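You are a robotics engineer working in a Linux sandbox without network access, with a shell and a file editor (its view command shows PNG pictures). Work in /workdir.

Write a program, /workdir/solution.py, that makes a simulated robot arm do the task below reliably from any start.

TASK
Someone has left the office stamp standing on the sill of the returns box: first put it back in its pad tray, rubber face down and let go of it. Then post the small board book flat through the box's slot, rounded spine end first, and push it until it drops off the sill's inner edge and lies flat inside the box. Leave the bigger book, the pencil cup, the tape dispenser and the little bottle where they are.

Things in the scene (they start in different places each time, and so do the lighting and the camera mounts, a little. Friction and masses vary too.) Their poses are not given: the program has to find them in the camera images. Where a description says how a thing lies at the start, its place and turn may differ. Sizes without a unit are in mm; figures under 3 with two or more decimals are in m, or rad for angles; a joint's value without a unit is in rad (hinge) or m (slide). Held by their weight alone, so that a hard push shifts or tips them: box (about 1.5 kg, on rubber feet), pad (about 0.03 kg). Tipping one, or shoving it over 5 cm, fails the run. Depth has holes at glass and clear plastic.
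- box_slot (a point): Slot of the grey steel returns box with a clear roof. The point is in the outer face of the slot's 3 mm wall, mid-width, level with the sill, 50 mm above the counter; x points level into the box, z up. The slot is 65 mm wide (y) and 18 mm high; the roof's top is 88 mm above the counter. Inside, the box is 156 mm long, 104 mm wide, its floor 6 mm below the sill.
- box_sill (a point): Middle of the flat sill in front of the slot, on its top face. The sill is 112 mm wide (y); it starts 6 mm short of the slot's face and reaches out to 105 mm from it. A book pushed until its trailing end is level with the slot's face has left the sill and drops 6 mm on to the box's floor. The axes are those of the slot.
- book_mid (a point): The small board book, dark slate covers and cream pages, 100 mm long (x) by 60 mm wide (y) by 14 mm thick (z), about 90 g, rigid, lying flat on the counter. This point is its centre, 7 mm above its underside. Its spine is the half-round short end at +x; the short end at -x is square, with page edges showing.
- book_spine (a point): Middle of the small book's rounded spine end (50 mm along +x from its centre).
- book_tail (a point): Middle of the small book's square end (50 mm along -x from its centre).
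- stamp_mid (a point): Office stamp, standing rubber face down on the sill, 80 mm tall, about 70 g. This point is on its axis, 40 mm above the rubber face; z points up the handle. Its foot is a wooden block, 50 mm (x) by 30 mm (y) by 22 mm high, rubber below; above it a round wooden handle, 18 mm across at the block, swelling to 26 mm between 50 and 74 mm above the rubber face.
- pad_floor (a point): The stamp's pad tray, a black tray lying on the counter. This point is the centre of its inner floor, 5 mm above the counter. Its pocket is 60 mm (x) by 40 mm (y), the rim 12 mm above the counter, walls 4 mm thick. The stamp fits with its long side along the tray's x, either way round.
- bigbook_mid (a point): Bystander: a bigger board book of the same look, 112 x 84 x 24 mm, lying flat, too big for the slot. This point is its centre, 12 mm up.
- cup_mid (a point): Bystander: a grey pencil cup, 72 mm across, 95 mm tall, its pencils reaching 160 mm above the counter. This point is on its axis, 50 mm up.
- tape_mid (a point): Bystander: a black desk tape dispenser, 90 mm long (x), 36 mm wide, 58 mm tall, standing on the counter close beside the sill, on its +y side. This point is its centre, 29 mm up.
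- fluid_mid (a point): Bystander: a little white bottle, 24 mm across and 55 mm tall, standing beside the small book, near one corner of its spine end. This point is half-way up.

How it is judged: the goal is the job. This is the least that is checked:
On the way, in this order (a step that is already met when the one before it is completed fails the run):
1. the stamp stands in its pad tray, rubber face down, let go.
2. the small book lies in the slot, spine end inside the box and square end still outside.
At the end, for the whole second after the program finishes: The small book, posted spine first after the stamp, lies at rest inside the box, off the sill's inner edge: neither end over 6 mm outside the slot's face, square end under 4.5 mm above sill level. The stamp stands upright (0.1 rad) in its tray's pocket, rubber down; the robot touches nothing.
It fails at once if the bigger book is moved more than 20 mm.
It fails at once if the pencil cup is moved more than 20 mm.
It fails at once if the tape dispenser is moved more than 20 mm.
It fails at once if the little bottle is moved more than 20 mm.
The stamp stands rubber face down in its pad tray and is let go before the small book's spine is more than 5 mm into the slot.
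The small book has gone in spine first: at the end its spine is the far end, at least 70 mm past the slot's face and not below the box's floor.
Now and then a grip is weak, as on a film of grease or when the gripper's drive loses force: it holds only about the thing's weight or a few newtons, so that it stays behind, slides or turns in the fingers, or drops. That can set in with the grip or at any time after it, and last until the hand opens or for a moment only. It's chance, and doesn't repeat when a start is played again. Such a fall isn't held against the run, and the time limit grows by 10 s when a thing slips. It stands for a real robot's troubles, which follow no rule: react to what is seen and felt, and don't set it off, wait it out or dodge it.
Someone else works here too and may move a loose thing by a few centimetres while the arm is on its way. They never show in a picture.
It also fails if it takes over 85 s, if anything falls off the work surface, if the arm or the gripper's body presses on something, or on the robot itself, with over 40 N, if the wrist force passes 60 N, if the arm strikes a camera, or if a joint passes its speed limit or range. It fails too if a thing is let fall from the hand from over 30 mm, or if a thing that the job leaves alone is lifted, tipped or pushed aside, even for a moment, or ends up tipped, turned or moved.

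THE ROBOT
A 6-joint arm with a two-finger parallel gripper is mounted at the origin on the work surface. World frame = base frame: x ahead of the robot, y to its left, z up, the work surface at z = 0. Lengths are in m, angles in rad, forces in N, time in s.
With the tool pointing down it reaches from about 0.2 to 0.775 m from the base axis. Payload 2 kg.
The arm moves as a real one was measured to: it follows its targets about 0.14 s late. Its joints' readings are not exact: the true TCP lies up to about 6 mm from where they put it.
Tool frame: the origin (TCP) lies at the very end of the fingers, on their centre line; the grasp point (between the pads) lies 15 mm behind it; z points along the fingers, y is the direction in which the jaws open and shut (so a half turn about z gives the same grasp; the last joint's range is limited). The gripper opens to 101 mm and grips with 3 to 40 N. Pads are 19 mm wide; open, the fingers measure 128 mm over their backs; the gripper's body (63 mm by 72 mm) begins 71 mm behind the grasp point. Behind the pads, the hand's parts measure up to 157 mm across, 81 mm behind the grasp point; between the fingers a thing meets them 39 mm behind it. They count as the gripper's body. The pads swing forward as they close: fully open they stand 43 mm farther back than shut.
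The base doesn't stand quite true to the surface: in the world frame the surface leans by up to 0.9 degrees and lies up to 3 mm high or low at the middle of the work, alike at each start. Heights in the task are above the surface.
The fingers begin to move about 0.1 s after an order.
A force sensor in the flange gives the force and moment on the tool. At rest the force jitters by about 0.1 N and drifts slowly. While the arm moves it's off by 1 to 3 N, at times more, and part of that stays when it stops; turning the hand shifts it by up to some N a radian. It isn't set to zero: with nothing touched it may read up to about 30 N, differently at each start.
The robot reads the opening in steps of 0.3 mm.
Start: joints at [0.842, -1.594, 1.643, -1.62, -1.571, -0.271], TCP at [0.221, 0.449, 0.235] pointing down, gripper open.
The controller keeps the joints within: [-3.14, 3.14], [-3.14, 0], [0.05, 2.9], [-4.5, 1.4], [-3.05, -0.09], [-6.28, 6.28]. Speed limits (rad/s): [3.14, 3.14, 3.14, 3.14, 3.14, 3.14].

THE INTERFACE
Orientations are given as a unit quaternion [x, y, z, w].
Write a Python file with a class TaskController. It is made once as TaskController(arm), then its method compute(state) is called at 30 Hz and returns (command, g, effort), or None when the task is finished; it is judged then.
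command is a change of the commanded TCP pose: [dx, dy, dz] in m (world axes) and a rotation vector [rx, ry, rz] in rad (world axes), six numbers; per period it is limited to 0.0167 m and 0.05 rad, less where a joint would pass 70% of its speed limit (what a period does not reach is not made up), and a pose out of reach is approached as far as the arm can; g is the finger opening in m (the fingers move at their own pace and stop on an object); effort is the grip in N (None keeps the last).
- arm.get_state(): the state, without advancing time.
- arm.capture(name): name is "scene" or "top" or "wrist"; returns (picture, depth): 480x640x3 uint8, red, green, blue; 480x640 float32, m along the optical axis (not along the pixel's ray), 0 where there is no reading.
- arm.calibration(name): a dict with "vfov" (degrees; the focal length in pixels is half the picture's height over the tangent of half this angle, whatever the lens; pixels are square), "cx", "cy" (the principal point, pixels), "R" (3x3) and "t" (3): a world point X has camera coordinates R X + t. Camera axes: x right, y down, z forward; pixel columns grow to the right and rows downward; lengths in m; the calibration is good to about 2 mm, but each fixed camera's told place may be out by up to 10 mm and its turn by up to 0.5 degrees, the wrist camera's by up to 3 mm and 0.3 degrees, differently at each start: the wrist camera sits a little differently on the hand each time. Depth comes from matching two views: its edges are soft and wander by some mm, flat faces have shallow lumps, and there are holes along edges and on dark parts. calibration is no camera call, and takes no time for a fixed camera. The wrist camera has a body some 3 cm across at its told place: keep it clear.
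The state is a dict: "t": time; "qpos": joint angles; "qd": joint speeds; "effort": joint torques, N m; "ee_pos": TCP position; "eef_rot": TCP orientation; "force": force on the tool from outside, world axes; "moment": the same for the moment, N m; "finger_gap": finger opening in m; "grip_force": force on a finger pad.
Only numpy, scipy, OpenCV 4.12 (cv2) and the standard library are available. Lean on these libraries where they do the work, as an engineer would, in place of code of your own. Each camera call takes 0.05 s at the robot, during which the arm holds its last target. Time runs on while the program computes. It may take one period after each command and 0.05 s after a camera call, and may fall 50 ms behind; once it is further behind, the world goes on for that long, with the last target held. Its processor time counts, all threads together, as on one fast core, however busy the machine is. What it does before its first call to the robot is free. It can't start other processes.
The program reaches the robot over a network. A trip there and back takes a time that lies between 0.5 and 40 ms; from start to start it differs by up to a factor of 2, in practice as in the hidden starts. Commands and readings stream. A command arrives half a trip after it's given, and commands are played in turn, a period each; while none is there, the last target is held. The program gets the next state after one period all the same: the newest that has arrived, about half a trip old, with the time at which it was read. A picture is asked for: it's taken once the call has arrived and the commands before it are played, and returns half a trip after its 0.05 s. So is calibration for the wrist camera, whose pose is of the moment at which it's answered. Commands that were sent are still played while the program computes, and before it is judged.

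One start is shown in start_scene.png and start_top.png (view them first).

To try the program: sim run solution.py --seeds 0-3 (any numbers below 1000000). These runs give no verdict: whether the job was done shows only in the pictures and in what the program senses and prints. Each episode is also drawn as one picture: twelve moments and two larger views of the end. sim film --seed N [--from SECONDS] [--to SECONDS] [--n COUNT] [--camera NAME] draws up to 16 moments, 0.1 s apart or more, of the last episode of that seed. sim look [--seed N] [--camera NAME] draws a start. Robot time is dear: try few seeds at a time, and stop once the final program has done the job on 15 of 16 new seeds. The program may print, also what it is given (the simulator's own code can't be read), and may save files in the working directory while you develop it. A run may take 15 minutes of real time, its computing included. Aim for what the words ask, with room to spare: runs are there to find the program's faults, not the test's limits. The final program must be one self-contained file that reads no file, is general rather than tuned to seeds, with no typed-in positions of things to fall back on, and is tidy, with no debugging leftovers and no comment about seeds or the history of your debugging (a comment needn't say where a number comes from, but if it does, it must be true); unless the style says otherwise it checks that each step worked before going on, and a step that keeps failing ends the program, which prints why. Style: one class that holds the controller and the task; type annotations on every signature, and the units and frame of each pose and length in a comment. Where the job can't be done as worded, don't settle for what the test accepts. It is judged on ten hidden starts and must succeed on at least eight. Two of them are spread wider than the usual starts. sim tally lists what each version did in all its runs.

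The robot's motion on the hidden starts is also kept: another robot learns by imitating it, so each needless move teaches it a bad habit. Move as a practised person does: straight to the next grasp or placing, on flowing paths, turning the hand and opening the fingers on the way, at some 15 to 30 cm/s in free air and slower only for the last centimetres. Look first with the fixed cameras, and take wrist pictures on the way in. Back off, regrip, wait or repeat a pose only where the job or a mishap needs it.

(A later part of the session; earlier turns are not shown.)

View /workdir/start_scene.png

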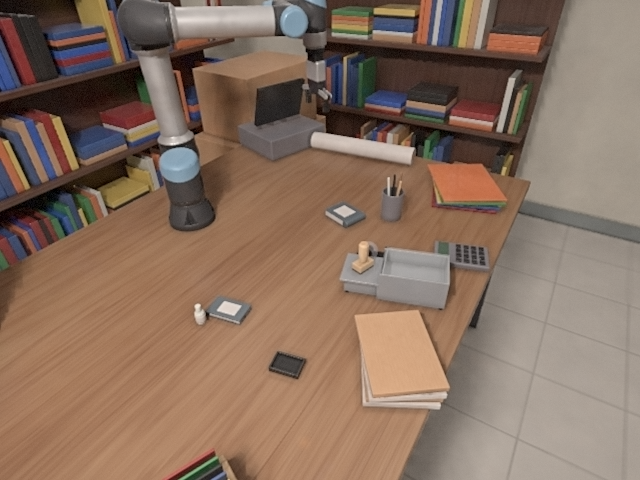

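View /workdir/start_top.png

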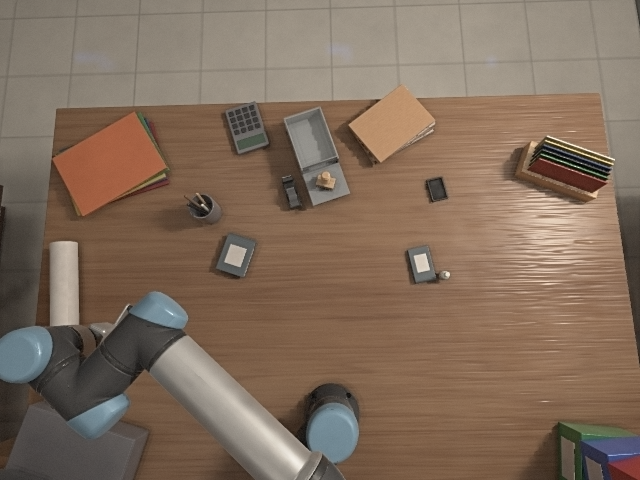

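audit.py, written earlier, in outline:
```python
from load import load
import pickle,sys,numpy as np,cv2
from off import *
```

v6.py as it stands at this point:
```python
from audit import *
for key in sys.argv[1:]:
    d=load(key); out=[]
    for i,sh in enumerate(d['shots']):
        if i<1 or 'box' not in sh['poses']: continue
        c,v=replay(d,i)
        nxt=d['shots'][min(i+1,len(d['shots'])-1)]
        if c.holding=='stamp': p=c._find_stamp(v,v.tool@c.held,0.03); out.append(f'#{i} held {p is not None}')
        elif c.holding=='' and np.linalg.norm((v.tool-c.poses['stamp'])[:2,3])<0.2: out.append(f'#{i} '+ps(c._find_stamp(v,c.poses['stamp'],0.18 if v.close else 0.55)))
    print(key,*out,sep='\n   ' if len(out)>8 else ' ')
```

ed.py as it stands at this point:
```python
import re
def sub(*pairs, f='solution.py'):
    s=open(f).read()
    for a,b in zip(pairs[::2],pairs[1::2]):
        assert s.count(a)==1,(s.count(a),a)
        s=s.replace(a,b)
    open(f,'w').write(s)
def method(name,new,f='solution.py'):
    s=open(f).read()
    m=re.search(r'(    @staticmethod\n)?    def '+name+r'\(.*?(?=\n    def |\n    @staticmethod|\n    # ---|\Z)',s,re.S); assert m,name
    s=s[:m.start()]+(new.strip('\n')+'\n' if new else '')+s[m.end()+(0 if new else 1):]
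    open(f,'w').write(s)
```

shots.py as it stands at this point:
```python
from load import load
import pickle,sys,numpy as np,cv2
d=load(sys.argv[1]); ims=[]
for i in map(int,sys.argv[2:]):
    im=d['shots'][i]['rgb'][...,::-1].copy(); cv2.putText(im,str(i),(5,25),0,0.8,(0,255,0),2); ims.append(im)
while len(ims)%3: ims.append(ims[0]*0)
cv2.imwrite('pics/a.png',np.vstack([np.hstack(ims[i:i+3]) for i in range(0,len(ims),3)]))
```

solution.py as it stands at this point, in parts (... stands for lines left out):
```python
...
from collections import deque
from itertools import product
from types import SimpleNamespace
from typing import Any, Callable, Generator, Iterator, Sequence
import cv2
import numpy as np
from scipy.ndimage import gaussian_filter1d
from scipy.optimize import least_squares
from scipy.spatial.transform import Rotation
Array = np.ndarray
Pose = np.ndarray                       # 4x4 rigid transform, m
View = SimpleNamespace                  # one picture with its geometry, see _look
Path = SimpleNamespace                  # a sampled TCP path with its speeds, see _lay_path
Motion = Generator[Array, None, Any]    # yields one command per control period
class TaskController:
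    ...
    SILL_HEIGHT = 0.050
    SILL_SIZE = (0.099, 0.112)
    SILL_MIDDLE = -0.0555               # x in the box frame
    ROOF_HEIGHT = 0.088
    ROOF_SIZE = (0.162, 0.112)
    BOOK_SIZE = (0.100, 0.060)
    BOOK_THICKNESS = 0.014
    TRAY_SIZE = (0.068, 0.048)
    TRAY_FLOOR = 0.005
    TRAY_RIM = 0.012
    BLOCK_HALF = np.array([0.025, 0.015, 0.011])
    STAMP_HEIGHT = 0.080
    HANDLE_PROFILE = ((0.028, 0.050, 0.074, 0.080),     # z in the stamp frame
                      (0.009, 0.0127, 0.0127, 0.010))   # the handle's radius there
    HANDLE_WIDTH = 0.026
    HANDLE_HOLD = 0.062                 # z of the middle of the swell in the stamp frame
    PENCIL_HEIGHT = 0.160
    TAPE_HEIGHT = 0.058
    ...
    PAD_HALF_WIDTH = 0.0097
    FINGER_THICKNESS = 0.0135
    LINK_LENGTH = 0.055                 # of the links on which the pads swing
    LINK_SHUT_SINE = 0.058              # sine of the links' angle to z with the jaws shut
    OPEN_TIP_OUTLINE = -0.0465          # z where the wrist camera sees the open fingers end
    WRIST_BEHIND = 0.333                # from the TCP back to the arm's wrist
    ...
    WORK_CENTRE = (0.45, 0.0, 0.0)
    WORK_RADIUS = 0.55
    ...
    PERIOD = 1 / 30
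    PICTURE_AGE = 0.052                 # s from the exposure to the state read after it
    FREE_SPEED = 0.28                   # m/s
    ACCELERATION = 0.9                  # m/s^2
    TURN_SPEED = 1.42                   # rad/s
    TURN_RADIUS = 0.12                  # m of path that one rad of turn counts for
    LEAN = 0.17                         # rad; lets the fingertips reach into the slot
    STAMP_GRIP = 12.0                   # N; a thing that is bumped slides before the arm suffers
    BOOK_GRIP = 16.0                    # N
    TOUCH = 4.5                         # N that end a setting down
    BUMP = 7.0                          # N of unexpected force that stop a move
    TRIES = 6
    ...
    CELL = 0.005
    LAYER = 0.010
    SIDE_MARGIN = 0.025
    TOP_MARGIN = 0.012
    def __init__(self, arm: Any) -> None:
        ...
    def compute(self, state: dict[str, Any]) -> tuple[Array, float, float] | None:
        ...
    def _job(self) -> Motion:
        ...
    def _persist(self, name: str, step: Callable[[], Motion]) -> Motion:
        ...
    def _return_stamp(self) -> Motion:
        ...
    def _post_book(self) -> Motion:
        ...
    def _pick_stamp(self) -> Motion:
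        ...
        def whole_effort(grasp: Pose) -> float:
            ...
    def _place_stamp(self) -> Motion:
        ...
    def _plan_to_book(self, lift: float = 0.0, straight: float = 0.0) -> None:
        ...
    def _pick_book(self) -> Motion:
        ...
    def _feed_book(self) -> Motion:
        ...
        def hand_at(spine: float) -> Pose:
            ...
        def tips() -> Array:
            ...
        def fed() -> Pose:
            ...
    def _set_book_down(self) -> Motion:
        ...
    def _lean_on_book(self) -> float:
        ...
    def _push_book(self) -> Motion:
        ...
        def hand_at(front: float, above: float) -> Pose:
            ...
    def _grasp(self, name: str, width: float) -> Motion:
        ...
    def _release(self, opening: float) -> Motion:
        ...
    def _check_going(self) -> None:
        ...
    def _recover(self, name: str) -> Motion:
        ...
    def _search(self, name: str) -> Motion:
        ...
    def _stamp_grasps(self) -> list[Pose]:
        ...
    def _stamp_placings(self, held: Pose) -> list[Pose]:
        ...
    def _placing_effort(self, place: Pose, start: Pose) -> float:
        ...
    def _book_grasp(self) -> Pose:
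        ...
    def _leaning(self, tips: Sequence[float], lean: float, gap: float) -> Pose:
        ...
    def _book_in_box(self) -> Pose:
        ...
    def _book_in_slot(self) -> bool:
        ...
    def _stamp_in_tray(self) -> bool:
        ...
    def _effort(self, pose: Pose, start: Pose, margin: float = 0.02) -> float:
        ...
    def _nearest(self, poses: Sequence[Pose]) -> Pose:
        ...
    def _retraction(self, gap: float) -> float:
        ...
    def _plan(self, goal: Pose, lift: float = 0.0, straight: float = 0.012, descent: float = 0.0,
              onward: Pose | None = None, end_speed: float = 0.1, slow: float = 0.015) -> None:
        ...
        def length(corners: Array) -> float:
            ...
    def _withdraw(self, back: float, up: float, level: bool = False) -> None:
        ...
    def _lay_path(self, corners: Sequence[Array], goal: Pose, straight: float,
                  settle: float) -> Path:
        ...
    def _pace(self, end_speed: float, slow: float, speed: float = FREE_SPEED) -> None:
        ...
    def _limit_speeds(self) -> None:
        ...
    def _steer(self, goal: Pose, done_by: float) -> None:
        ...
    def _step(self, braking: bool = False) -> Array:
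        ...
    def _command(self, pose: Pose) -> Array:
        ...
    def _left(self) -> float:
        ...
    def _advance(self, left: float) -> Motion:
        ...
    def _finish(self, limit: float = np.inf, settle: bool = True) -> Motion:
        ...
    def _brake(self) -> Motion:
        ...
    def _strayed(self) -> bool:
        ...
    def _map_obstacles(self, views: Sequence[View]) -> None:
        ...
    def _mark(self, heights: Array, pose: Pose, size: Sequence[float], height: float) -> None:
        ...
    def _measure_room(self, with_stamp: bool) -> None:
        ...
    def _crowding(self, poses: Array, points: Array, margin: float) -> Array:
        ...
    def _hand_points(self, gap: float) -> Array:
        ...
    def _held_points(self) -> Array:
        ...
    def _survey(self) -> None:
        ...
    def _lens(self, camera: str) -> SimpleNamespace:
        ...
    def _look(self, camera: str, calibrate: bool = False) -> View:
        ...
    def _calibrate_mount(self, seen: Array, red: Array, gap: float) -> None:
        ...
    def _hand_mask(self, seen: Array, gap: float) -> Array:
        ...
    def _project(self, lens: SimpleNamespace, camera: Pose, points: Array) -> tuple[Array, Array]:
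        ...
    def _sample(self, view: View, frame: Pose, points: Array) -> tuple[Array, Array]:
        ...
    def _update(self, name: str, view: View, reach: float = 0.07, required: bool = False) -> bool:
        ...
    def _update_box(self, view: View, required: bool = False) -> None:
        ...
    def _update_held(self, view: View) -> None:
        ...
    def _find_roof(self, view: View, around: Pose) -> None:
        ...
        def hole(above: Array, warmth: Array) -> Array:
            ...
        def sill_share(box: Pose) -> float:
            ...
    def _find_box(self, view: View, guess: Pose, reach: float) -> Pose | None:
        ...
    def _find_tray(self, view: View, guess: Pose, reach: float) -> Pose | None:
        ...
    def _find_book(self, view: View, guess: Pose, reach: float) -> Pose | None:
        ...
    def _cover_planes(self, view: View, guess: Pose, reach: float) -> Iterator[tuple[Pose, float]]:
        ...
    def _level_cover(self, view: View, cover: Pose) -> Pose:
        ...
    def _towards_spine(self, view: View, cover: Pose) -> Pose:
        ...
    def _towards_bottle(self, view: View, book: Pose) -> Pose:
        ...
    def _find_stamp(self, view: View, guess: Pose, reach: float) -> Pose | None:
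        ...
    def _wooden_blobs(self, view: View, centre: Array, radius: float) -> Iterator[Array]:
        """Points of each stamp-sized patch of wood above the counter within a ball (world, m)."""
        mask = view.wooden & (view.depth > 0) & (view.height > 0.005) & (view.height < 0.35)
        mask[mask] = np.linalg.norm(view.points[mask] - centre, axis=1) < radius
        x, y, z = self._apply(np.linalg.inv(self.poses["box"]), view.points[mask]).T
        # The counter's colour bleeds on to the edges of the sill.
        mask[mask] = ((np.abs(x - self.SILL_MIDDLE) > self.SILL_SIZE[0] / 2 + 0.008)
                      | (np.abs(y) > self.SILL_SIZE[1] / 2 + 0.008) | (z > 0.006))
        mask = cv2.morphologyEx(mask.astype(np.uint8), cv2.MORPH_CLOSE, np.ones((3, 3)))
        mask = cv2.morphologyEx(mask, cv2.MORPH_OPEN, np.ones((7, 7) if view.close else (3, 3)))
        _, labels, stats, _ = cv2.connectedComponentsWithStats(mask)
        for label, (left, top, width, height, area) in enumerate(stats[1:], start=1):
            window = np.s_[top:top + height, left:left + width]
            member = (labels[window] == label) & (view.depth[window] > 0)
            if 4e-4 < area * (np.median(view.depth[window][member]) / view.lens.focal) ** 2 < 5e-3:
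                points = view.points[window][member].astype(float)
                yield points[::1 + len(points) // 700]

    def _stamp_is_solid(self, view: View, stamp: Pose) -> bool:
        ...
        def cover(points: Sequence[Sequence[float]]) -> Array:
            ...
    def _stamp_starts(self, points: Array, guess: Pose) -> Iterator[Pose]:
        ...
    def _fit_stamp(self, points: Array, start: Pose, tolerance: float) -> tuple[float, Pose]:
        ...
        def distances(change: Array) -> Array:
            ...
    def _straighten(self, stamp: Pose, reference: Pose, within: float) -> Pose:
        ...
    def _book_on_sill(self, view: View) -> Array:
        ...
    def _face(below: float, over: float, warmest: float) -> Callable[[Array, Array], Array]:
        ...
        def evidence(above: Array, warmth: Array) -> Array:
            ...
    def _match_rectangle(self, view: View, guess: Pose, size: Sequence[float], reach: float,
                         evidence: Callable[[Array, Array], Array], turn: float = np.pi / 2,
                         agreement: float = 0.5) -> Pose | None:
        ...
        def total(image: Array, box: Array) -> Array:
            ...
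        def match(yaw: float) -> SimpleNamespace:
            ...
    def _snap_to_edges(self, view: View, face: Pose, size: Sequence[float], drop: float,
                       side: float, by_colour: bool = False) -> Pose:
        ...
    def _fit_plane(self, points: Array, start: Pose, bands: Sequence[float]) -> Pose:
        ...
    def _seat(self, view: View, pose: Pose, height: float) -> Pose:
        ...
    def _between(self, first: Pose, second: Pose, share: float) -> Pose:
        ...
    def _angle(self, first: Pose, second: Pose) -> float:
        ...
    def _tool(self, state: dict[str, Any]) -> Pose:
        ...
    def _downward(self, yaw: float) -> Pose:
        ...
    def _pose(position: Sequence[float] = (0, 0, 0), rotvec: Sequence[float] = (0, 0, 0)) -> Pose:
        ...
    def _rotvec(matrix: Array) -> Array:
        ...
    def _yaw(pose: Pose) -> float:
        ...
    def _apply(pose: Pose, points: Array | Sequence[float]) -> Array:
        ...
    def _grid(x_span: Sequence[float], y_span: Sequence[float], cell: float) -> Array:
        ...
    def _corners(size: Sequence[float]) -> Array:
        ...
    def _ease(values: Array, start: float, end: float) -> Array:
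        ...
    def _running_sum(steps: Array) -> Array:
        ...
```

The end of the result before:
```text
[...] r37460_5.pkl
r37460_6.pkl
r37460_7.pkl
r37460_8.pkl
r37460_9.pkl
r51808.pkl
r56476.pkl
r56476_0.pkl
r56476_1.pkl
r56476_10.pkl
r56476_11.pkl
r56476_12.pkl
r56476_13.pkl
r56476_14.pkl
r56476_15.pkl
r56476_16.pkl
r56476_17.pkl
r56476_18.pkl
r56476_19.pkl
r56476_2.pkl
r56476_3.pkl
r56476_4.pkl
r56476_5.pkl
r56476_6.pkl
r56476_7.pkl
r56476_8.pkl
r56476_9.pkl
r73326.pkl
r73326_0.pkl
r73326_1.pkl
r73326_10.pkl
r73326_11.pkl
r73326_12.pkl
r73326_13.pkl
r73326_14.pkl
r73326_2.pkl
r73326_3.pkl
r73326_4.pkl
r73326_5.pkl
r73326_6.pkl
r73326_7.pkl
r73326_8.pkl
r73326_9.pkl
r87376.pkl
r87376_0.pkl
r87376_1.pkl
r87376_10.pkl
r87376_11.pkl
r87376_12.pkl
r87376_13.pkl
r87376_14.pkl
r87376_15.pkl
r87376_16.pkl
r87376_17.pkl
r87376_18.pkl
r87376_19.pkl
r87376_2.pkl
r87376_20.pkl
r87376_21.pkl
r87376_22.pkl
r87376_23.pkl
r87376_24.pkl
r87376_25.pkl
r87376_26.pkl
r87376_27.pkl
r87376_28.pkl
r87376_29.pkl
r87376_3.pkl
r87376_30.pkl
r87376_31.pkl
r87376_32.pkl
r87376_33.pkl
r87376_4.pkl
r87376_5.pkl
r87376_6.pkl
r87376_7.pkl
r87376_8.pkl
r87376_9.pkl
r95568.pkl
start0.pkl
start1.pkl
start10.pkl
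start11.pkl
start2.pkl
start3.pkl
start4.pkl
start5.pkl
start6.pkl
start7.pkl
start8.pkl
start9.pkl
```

```bash
cd /workdir && cat > w1.py <<'E'
from audit import *
rows=[]
for key,i in [('r87376',6),('r87376',7),('r87376',10),('r15995',6),('r37456',6)]:
    d=load(key); c,v=replay(d,i); rgb=d['shots'][i]['rgb'][...,::-1]
    m=(v.wooden&(v.depth>0)&(v.height>0.005))
    w=cv2.applyColorMap(np.clip(v.warmth*128,0,255).astype(np.uint8),cv2.COLORMAP_TURBO); w[~m]=0
    hh=cv2.applyColorMap(np.clip(v.height*5000,0,255).astype(np.uint8),cv2.COLORMAP_TURBO)
    rows.append(cv2.resize(np.hstack([rgb,w,hh]),None,fx=0.75,fy=0.75))
cv2.imwrite('pics/a.png',np.vstack(rows))
E
python3 w1.py
```

View /workdir/pics/a.png

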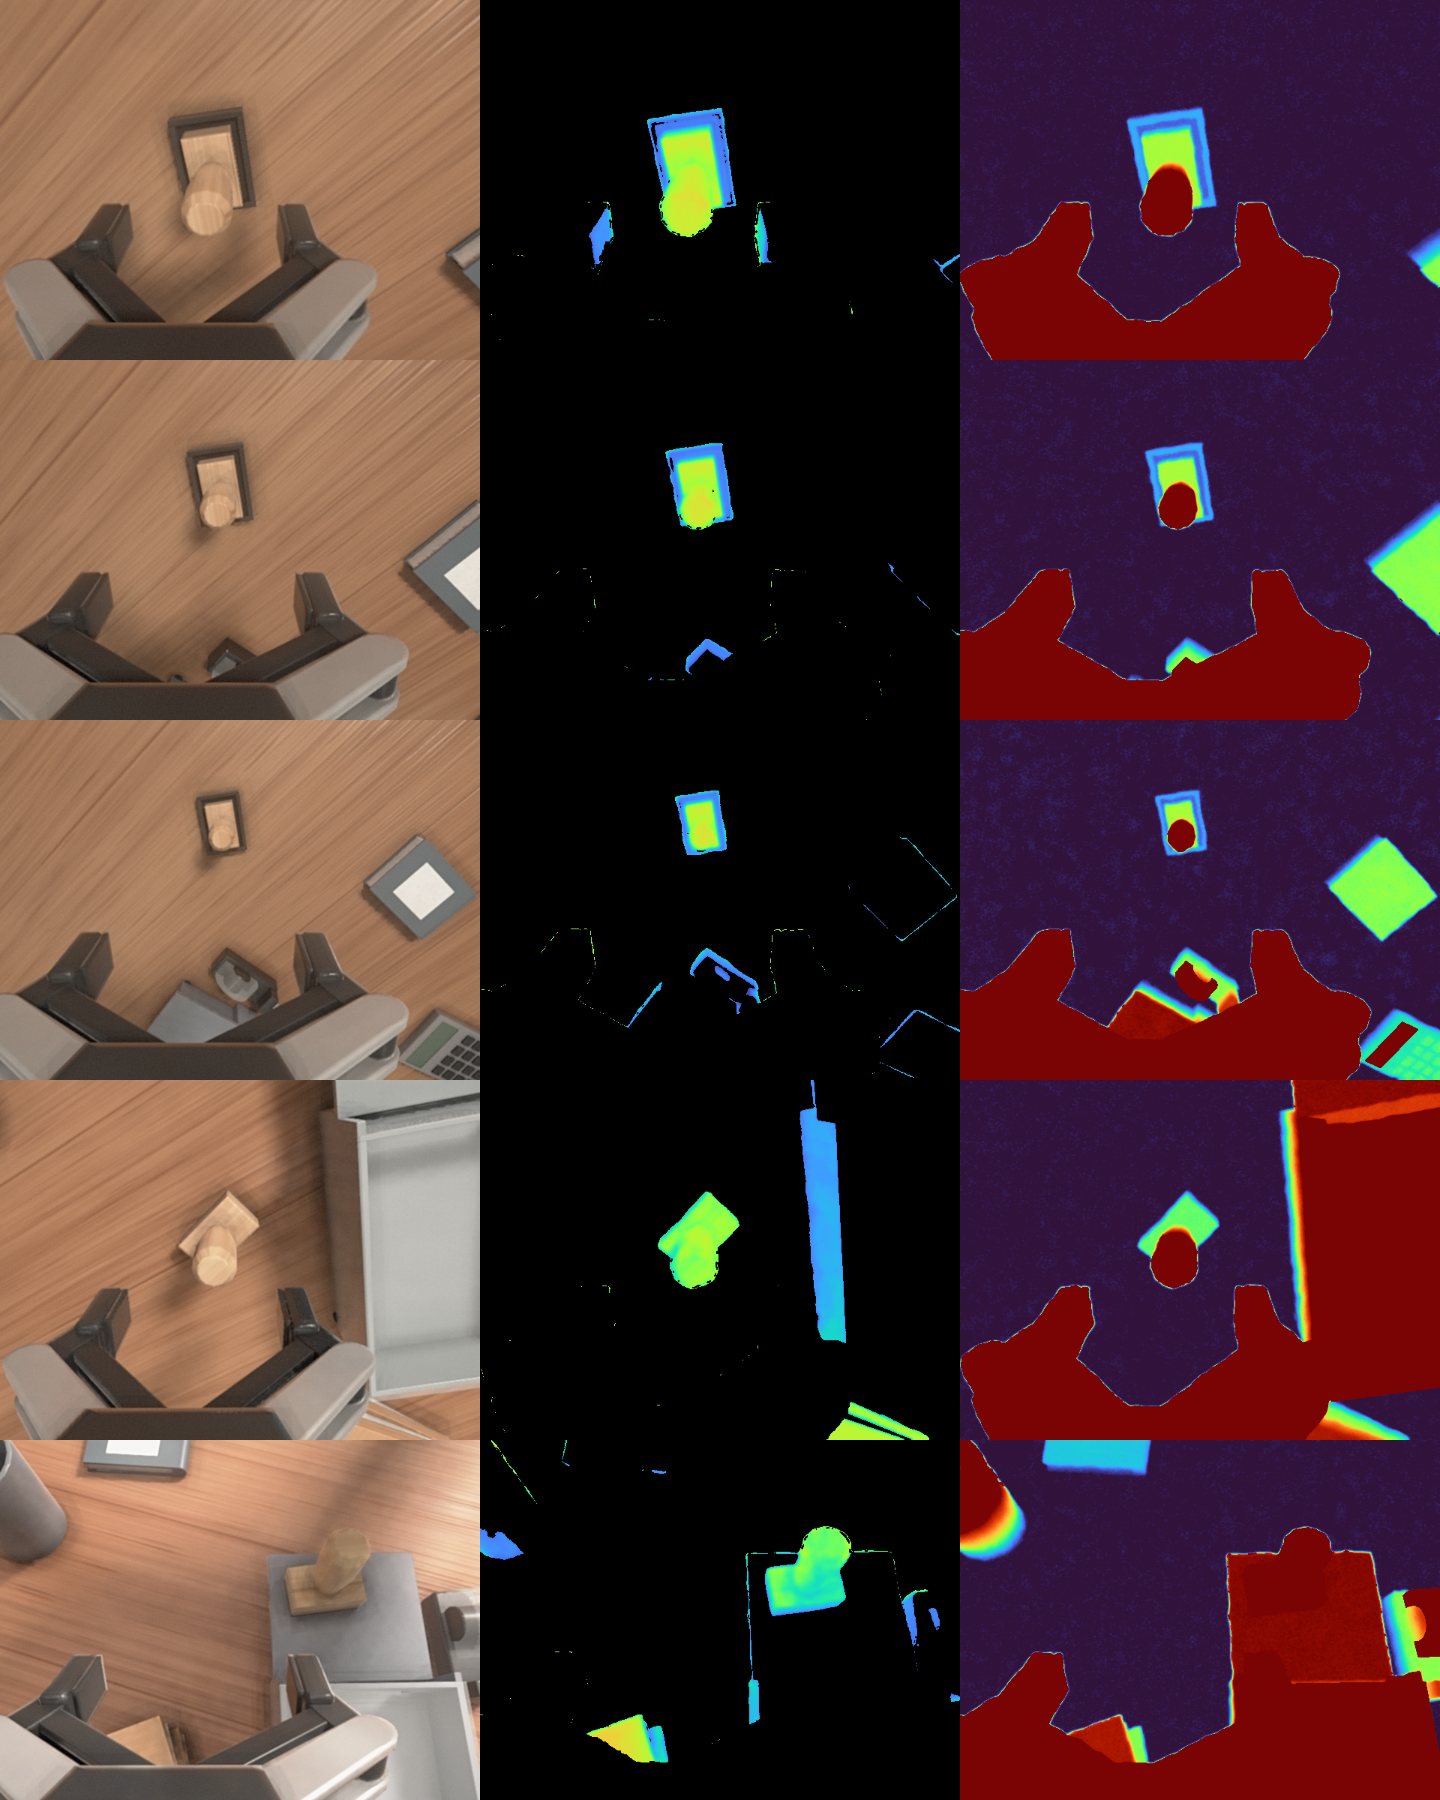

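```bash
cd /workdir && K="r87376 r37456 r56476 r14260 r73326 r95568 r37460 r51808 r15995 r29672"; python3 v6.py $K > /tmp/before.txt; python3 - <<'E'
from ed import *
sub("""        mask = view.wooden & (view.depth > 0) & (view.height > 0.005) & (view.height < 0.35)
""","""        # In warm light dark things take on the hue of wood, but not its brightness.
        mask = (view.wooden & (view.warmth > 0.4) & (view.depth > 0)
                & (view.height > self.TRAY_RIM + 0.002) & (view.height < 0.35))
""")
E
python3 v6.py $K > /tmp/after.txt; diff -y -W 170 <(tr '#' '\n' </tmp/before.txt | grep -v '^ *$') <(tr '#' '\n' </tmp/after.txt| grep -v '^ *$')
```

```text
r87376											r87376
2 [491.7 4.9 48.8 yaw -6.1 tilt 1.1]						    |	2 [491.6 5.0 48.7 yaw -5.8 tilt 1.1]
3 [492.6 4.6 49.0 yaw -5.1 tilt 1.1]						    |	3 [492.5 4.6 49.0 yaw -5.5 tilt 1.1]
4 held True										4 held True
5 held True										5 held True
6 None										    |	6 [330.8 227.6 -0.0 yaw -34.7 tilt 1.2]
7 None										    |	7 [331.0 227.2 0.4 yaw -34.6 tilt 1.2]
8 None											8 None
9 None										    |	9 [327.4 234.2 3.5 yaw -32.9 tilt 0.0]
10 None										    |	10 [330.3 226.9 0.8 yaw -34.8 tilt 1.2]
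11 [359.3 228.5 2.0 yaw -125.3 tilt 16.4]					    |	11 [326.8 245.6 71.9 yaw 172.9 tilt 30.5]
12 None										    |	12 [330.1 227.2 1.1 yaw 144.5 tilt 1.2]
13 [331.1 228.2 0.5 yaw 148.8 tilt 1.1]						    |	13 [330.9 227.6 0.6 yaw 145.2 tilt 1.2]
14 held True										14 held True
15 held True										15 held True
16 [330.1 228.4 -0.2 yaw 146.2 tilt 1.2]					    |	16 [330.2 227.7 -0.0 yaw 141.5 tilt 1.2]
17 None										    |	17 [330.3 227.3 0.4 yaw 143.2 tilt 1.2]
18 None											18 None
19 None										    |	19 [328.1 236.3 2.7 yaw 141.9 tilt 0.0]
20 None										    |	20 [329.9 226.8 0.8 yaw 144.2 tilt 1.2]
21 None											21 None
22 None											22 None
r37456											r37456
2 [571.8 -71.6 48.3 yaw -65.1 tilt 1.2]						    |	2 [571.8 -71.5 48.3 yaw -65.2 tilt 1.2]
3 [572.7 -71.5 48.9 yaw -65.8 tilt 1.1]						    |	3 [572.5 -71.3 48.9 yaw -66.0 tilt 1.1]
4 None											4 None
5 [575.6 -71.1 49.5 yaw 114.9 tilt 1.2]						    |	5 [575.6 -71.2 49.5 yaw 114.4 tilt 1.2]
6 [575.7 -71.5 49.3 yaw -65.1 tilt 1.2]						    |	6 [575.7 -71.5 49.3 yaw -65.5 tilt 1.2]
7 [575.1 -71.5 48.8 yaw -64.8 tilt 1.2]						    |	7 [575.1 -71.4 48.8 yaw -65.1 tilt 1.2]
8 [574.5 -71.1 48.6 yaw -65.2 tilt 1.0]						    |	8 [574.5 -71.1 48.6 yaw -65.1 tilt 1.0]
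9 [574.3 -70.9 48.7 yaw -65.5 tilt 1.0]						    |	9 [574.3 -71.0 48.7 yaw -65.6 tilt 1.0]
10 [574.4 -70.9 48.8 yaw -65.9 tilt 1.0]					    |	10 [574.5 -70.9 48.8 yaw -66.4 tilt 1.0]
11 [574.3 -71.6 48.8 yaw -66.3 tilt 1.1]						11 [574.3 -71.6 48.8 yaw -66.3 tilt 1.1]
12 held True										12 held True
13 held True										13 held True
14 held True										14 held True
15 held True										15 held True
16 [581.3 275.1 -2.6 yaw -177.3 tilt 1.4]					    |	16 [580.9 275.1 -2.6 yaw -177.6 tilt 1.4]
r56476											r56476
2 [584.6 112.4 46.9 yaw 11.3 tilt 1.2]						    |	2 [584.6 112.3 46.9 yaw 11.3 tilt 1.2]
3 [585.8 113.0 46.8 yaw 12.6 tilt 1.1]						    |	3 [585.9 113.0 46.8 yaw 12.5 tilt 1.1]
4 held True										4 held True
5 held True										5 held True
6 held True										6 held True
7 held True										7 held True
8 held True										8 held True
9 held True										9 held True
10 [484.1 319.9 -2.3 yaw -23.6 tilt 1.3]					    |	10 [483.9 320.0 -2.4 yaw -23.7 tilt 1.3]
r14260											r14260
2 [561.0 14.9 47.6 yaw 45.5 tilt 1.2]							2 [561.0 14.9 47.6 yaw 45.5 tilt 1.2]
3 [561.8 14.7 47.9 yaw 45.1 tilt 1.2]						    |	3 [561.8 14.7 47.9 yaw 45.5 tilt 1.2]
4 None											4 None
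5 [583.1 -232.8 29.6 yaw -140.3 tilt 75.7]					    |	5 [582.7 -226.8 39.2 yaw 106.2 tilt 66.2]
6 None											6 None
7 [579.7 -224.7 31.0 yaw -155.2 tilt 75.8]					    |	7 [579.5 -224.3 31.0 yaw -152.9 tilt 75.9]
8 held True										8 held True
9 held True										9 held True
10 held True										10 held True
11 held True										11 held True
12 held True										12 held True
13 held True										13 held True
14 held True										14 held True
15 [430.5 -343.9 6.3 yaw 1.7 tilt 0.3]						    |	15 [430.7 -344.3 6.4 yaw 0.8 tilt 0.3]
16 None											16 None
17 None											17 None
18 None										    |	18 [429.6 -345.6 3.5 yaw 2.3 tilt 0.0]
19 [430.0 -346.7 6.8 yaw 2.6 tilt 0.8]						    |	19 [429.8 -347.0 6.8 yaw 2.9 tilt 0.8]
20 [429.9 -346.4 7.2 yaw 1.4 tilt 0.8]						    |	20 [429.7 -346.7 7.1 yaw 2.5 tilt 0.8]
21 [429.9 -346.0 5.5 yaw 2.2 tilt 0.8]						    |	21 [429.8 -346.2 5.6 yaw 1.8 tilt 0.8]
22 held True										22 held True
23 held True										23 held True
24 [430.5 -346.3 6.2 yaw -0.2 tilt 0.8]						    |	24 [430.4 -346.6 6.2 yaw 0.4 tilt 0.8]
r73326 											r73326 
2 [466.9 93.8 47.5 yaw -95.3 tilt 1.2] 							2 [466.9 93.8 47.5 yaw -95.3 tilt 1.2] 
3 [467.5 93.7 47.5 yaw -95.4 tilt 1.1] 						    |	3 [467.4 93.7 47.5 yaw -95.6 tilt 1.1] 
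4 held True 										4 held True 
5 held True 										5 held True 
6 [568.9 320.5 -3.1 yaw -28.3 tilt 1.1] 					    |	6 [568.7 320.4 -3.1 yaw -29.0 tilt 1.1] 
7 None											7 None
r95568 											r95568 
2 [460.5 59.6 47.7 yaw -102.1 tilt 1.3] 					    |	2 [460.5 59.7 47.7 yaw -102.0 tilt 1.3] 
3 [461.4 60.3 47.7 yaw -102.1 tilt 1.3] 					    |	3 [461.5 60.4 47.7 yaw -100.5 tilt 1.3] 
4 held True 										4 held True 
5 held True 										5 held True 
6 [323.5 -387.2 8.2 yaw -178.3 tilt 0.7]					    |	6 [323.5 -386.7 8.2 yaw 179.7 tilt 0.7]
r37460											r37460
2 [455.1 63.0 47.3 yaw -103.8 tilt 1.3]						    |	2 [455.0 63.1 47.3 yaw -103.1 tilt 1.3]
3 [455.4 63.4 47.8 yaw -102.5 tilt 1.3]						    |	3 [455.5 63.3 47.9 yaw -102.4 tilt 1.3]
4 None											4 None
5 [602.8 -204.5 28.1 yaw 135.9 tilt 75.1]					    |	5 [603.9 -211.2 35.4 yaw 75.1 tilt 67.7]
6 [600.3 -198.9 28.8 yaw 167.8 tilt 76.1]					    |	6 [599.5 -198.7 29.1 yaw 166.9 tilt 76.1]
7 [600.7 -198.4 29.5 yaw 168.2 tilt 76.5]					    |	7 [600.6 -198.2 29.5 yaw 167.0 tilt 76.5]
8 held True										8 held True
9 held True										9 held True
10 None										    |	10 [479.7 -387.5 7.6 yaw 24.0 tilt 0.4]
r51808 											r51808 
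2 [459.7 140.3 46.9 yaw 59.1 tilt 1.4] 						    |	2 [458.5 140.4 46.6 yaw 57.3 tilt 1.4] 
3 [458.9 140.4 46.6 yaw 59.0 tilt 1.4] 						    |	3 [459.0 140.4 46.6 yaw 58.6 tilt 1.4] 
4 held True 										4 held True 
5 held True 										5 held True 
6 [487.0 323.4 -2.9 yaw -16.6 tilt 1.4] 					    |	6 [487.1 323.5 -2.9 yaw -15.8 tilt 1.4] 
14 None 										14 None 
15 None											15 None
r15995 											r15995 
2 [479.3 18.8 48.9 yaw 113.5 tilt 1.4] 							2 [479.3 18.8 48.9 yaw 113.5 tilt 1.4] 
3 [481.8 17.7 48.4 yaw 115.2 tilt 1.4] 						    |	3 [481.8 17.6 48.4 yaw 115.0 tilt 1.4] 
4 [545.8 -150.8 -0.8 yaw 105.9 tilt 1.1] 					    |	4 [545.7 -150.9 -0.8 yaw 105.8 tilt 1.1] 
5 [545.8 -151.5 -0.5 yaw 107.3 tilt 1.1] 						5 [545.8 -151.5 -0.5 yaw 107.3 tilt 1.1] 
6 [545.5 -151.0 -0.2 yaw 106.6 tilt 1.2] 					    |	6 [545.2 -151.0 -0.3 yaw 106.5 tilt 1.2] 
7 held True 										7 held True 
8 held True 										8 held True 
9 [623.4 -352.0 5.2 yaw 139.9 tilt 1.0]						    |	9 [623.3 -352.0 5.2 yaw 140.3 tilt 1.0]
r29672 											r29672 
2 None 											2 None 
3 [495.0 103.1 47.3 yaw 83.6 tilt 1.2] 						    |	3 [495.1 103.1 47.3 yaw 84.4 tilt 1.2] 
4 held True 										4 held True 
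5 held True 										5 held True 
6 [408.6 -360.2 6.5 yaw 158.8 tilt 0.6]						    |	6 [408.7 -359.6 6.5 yaw 160.0 tilt 0.6]
```

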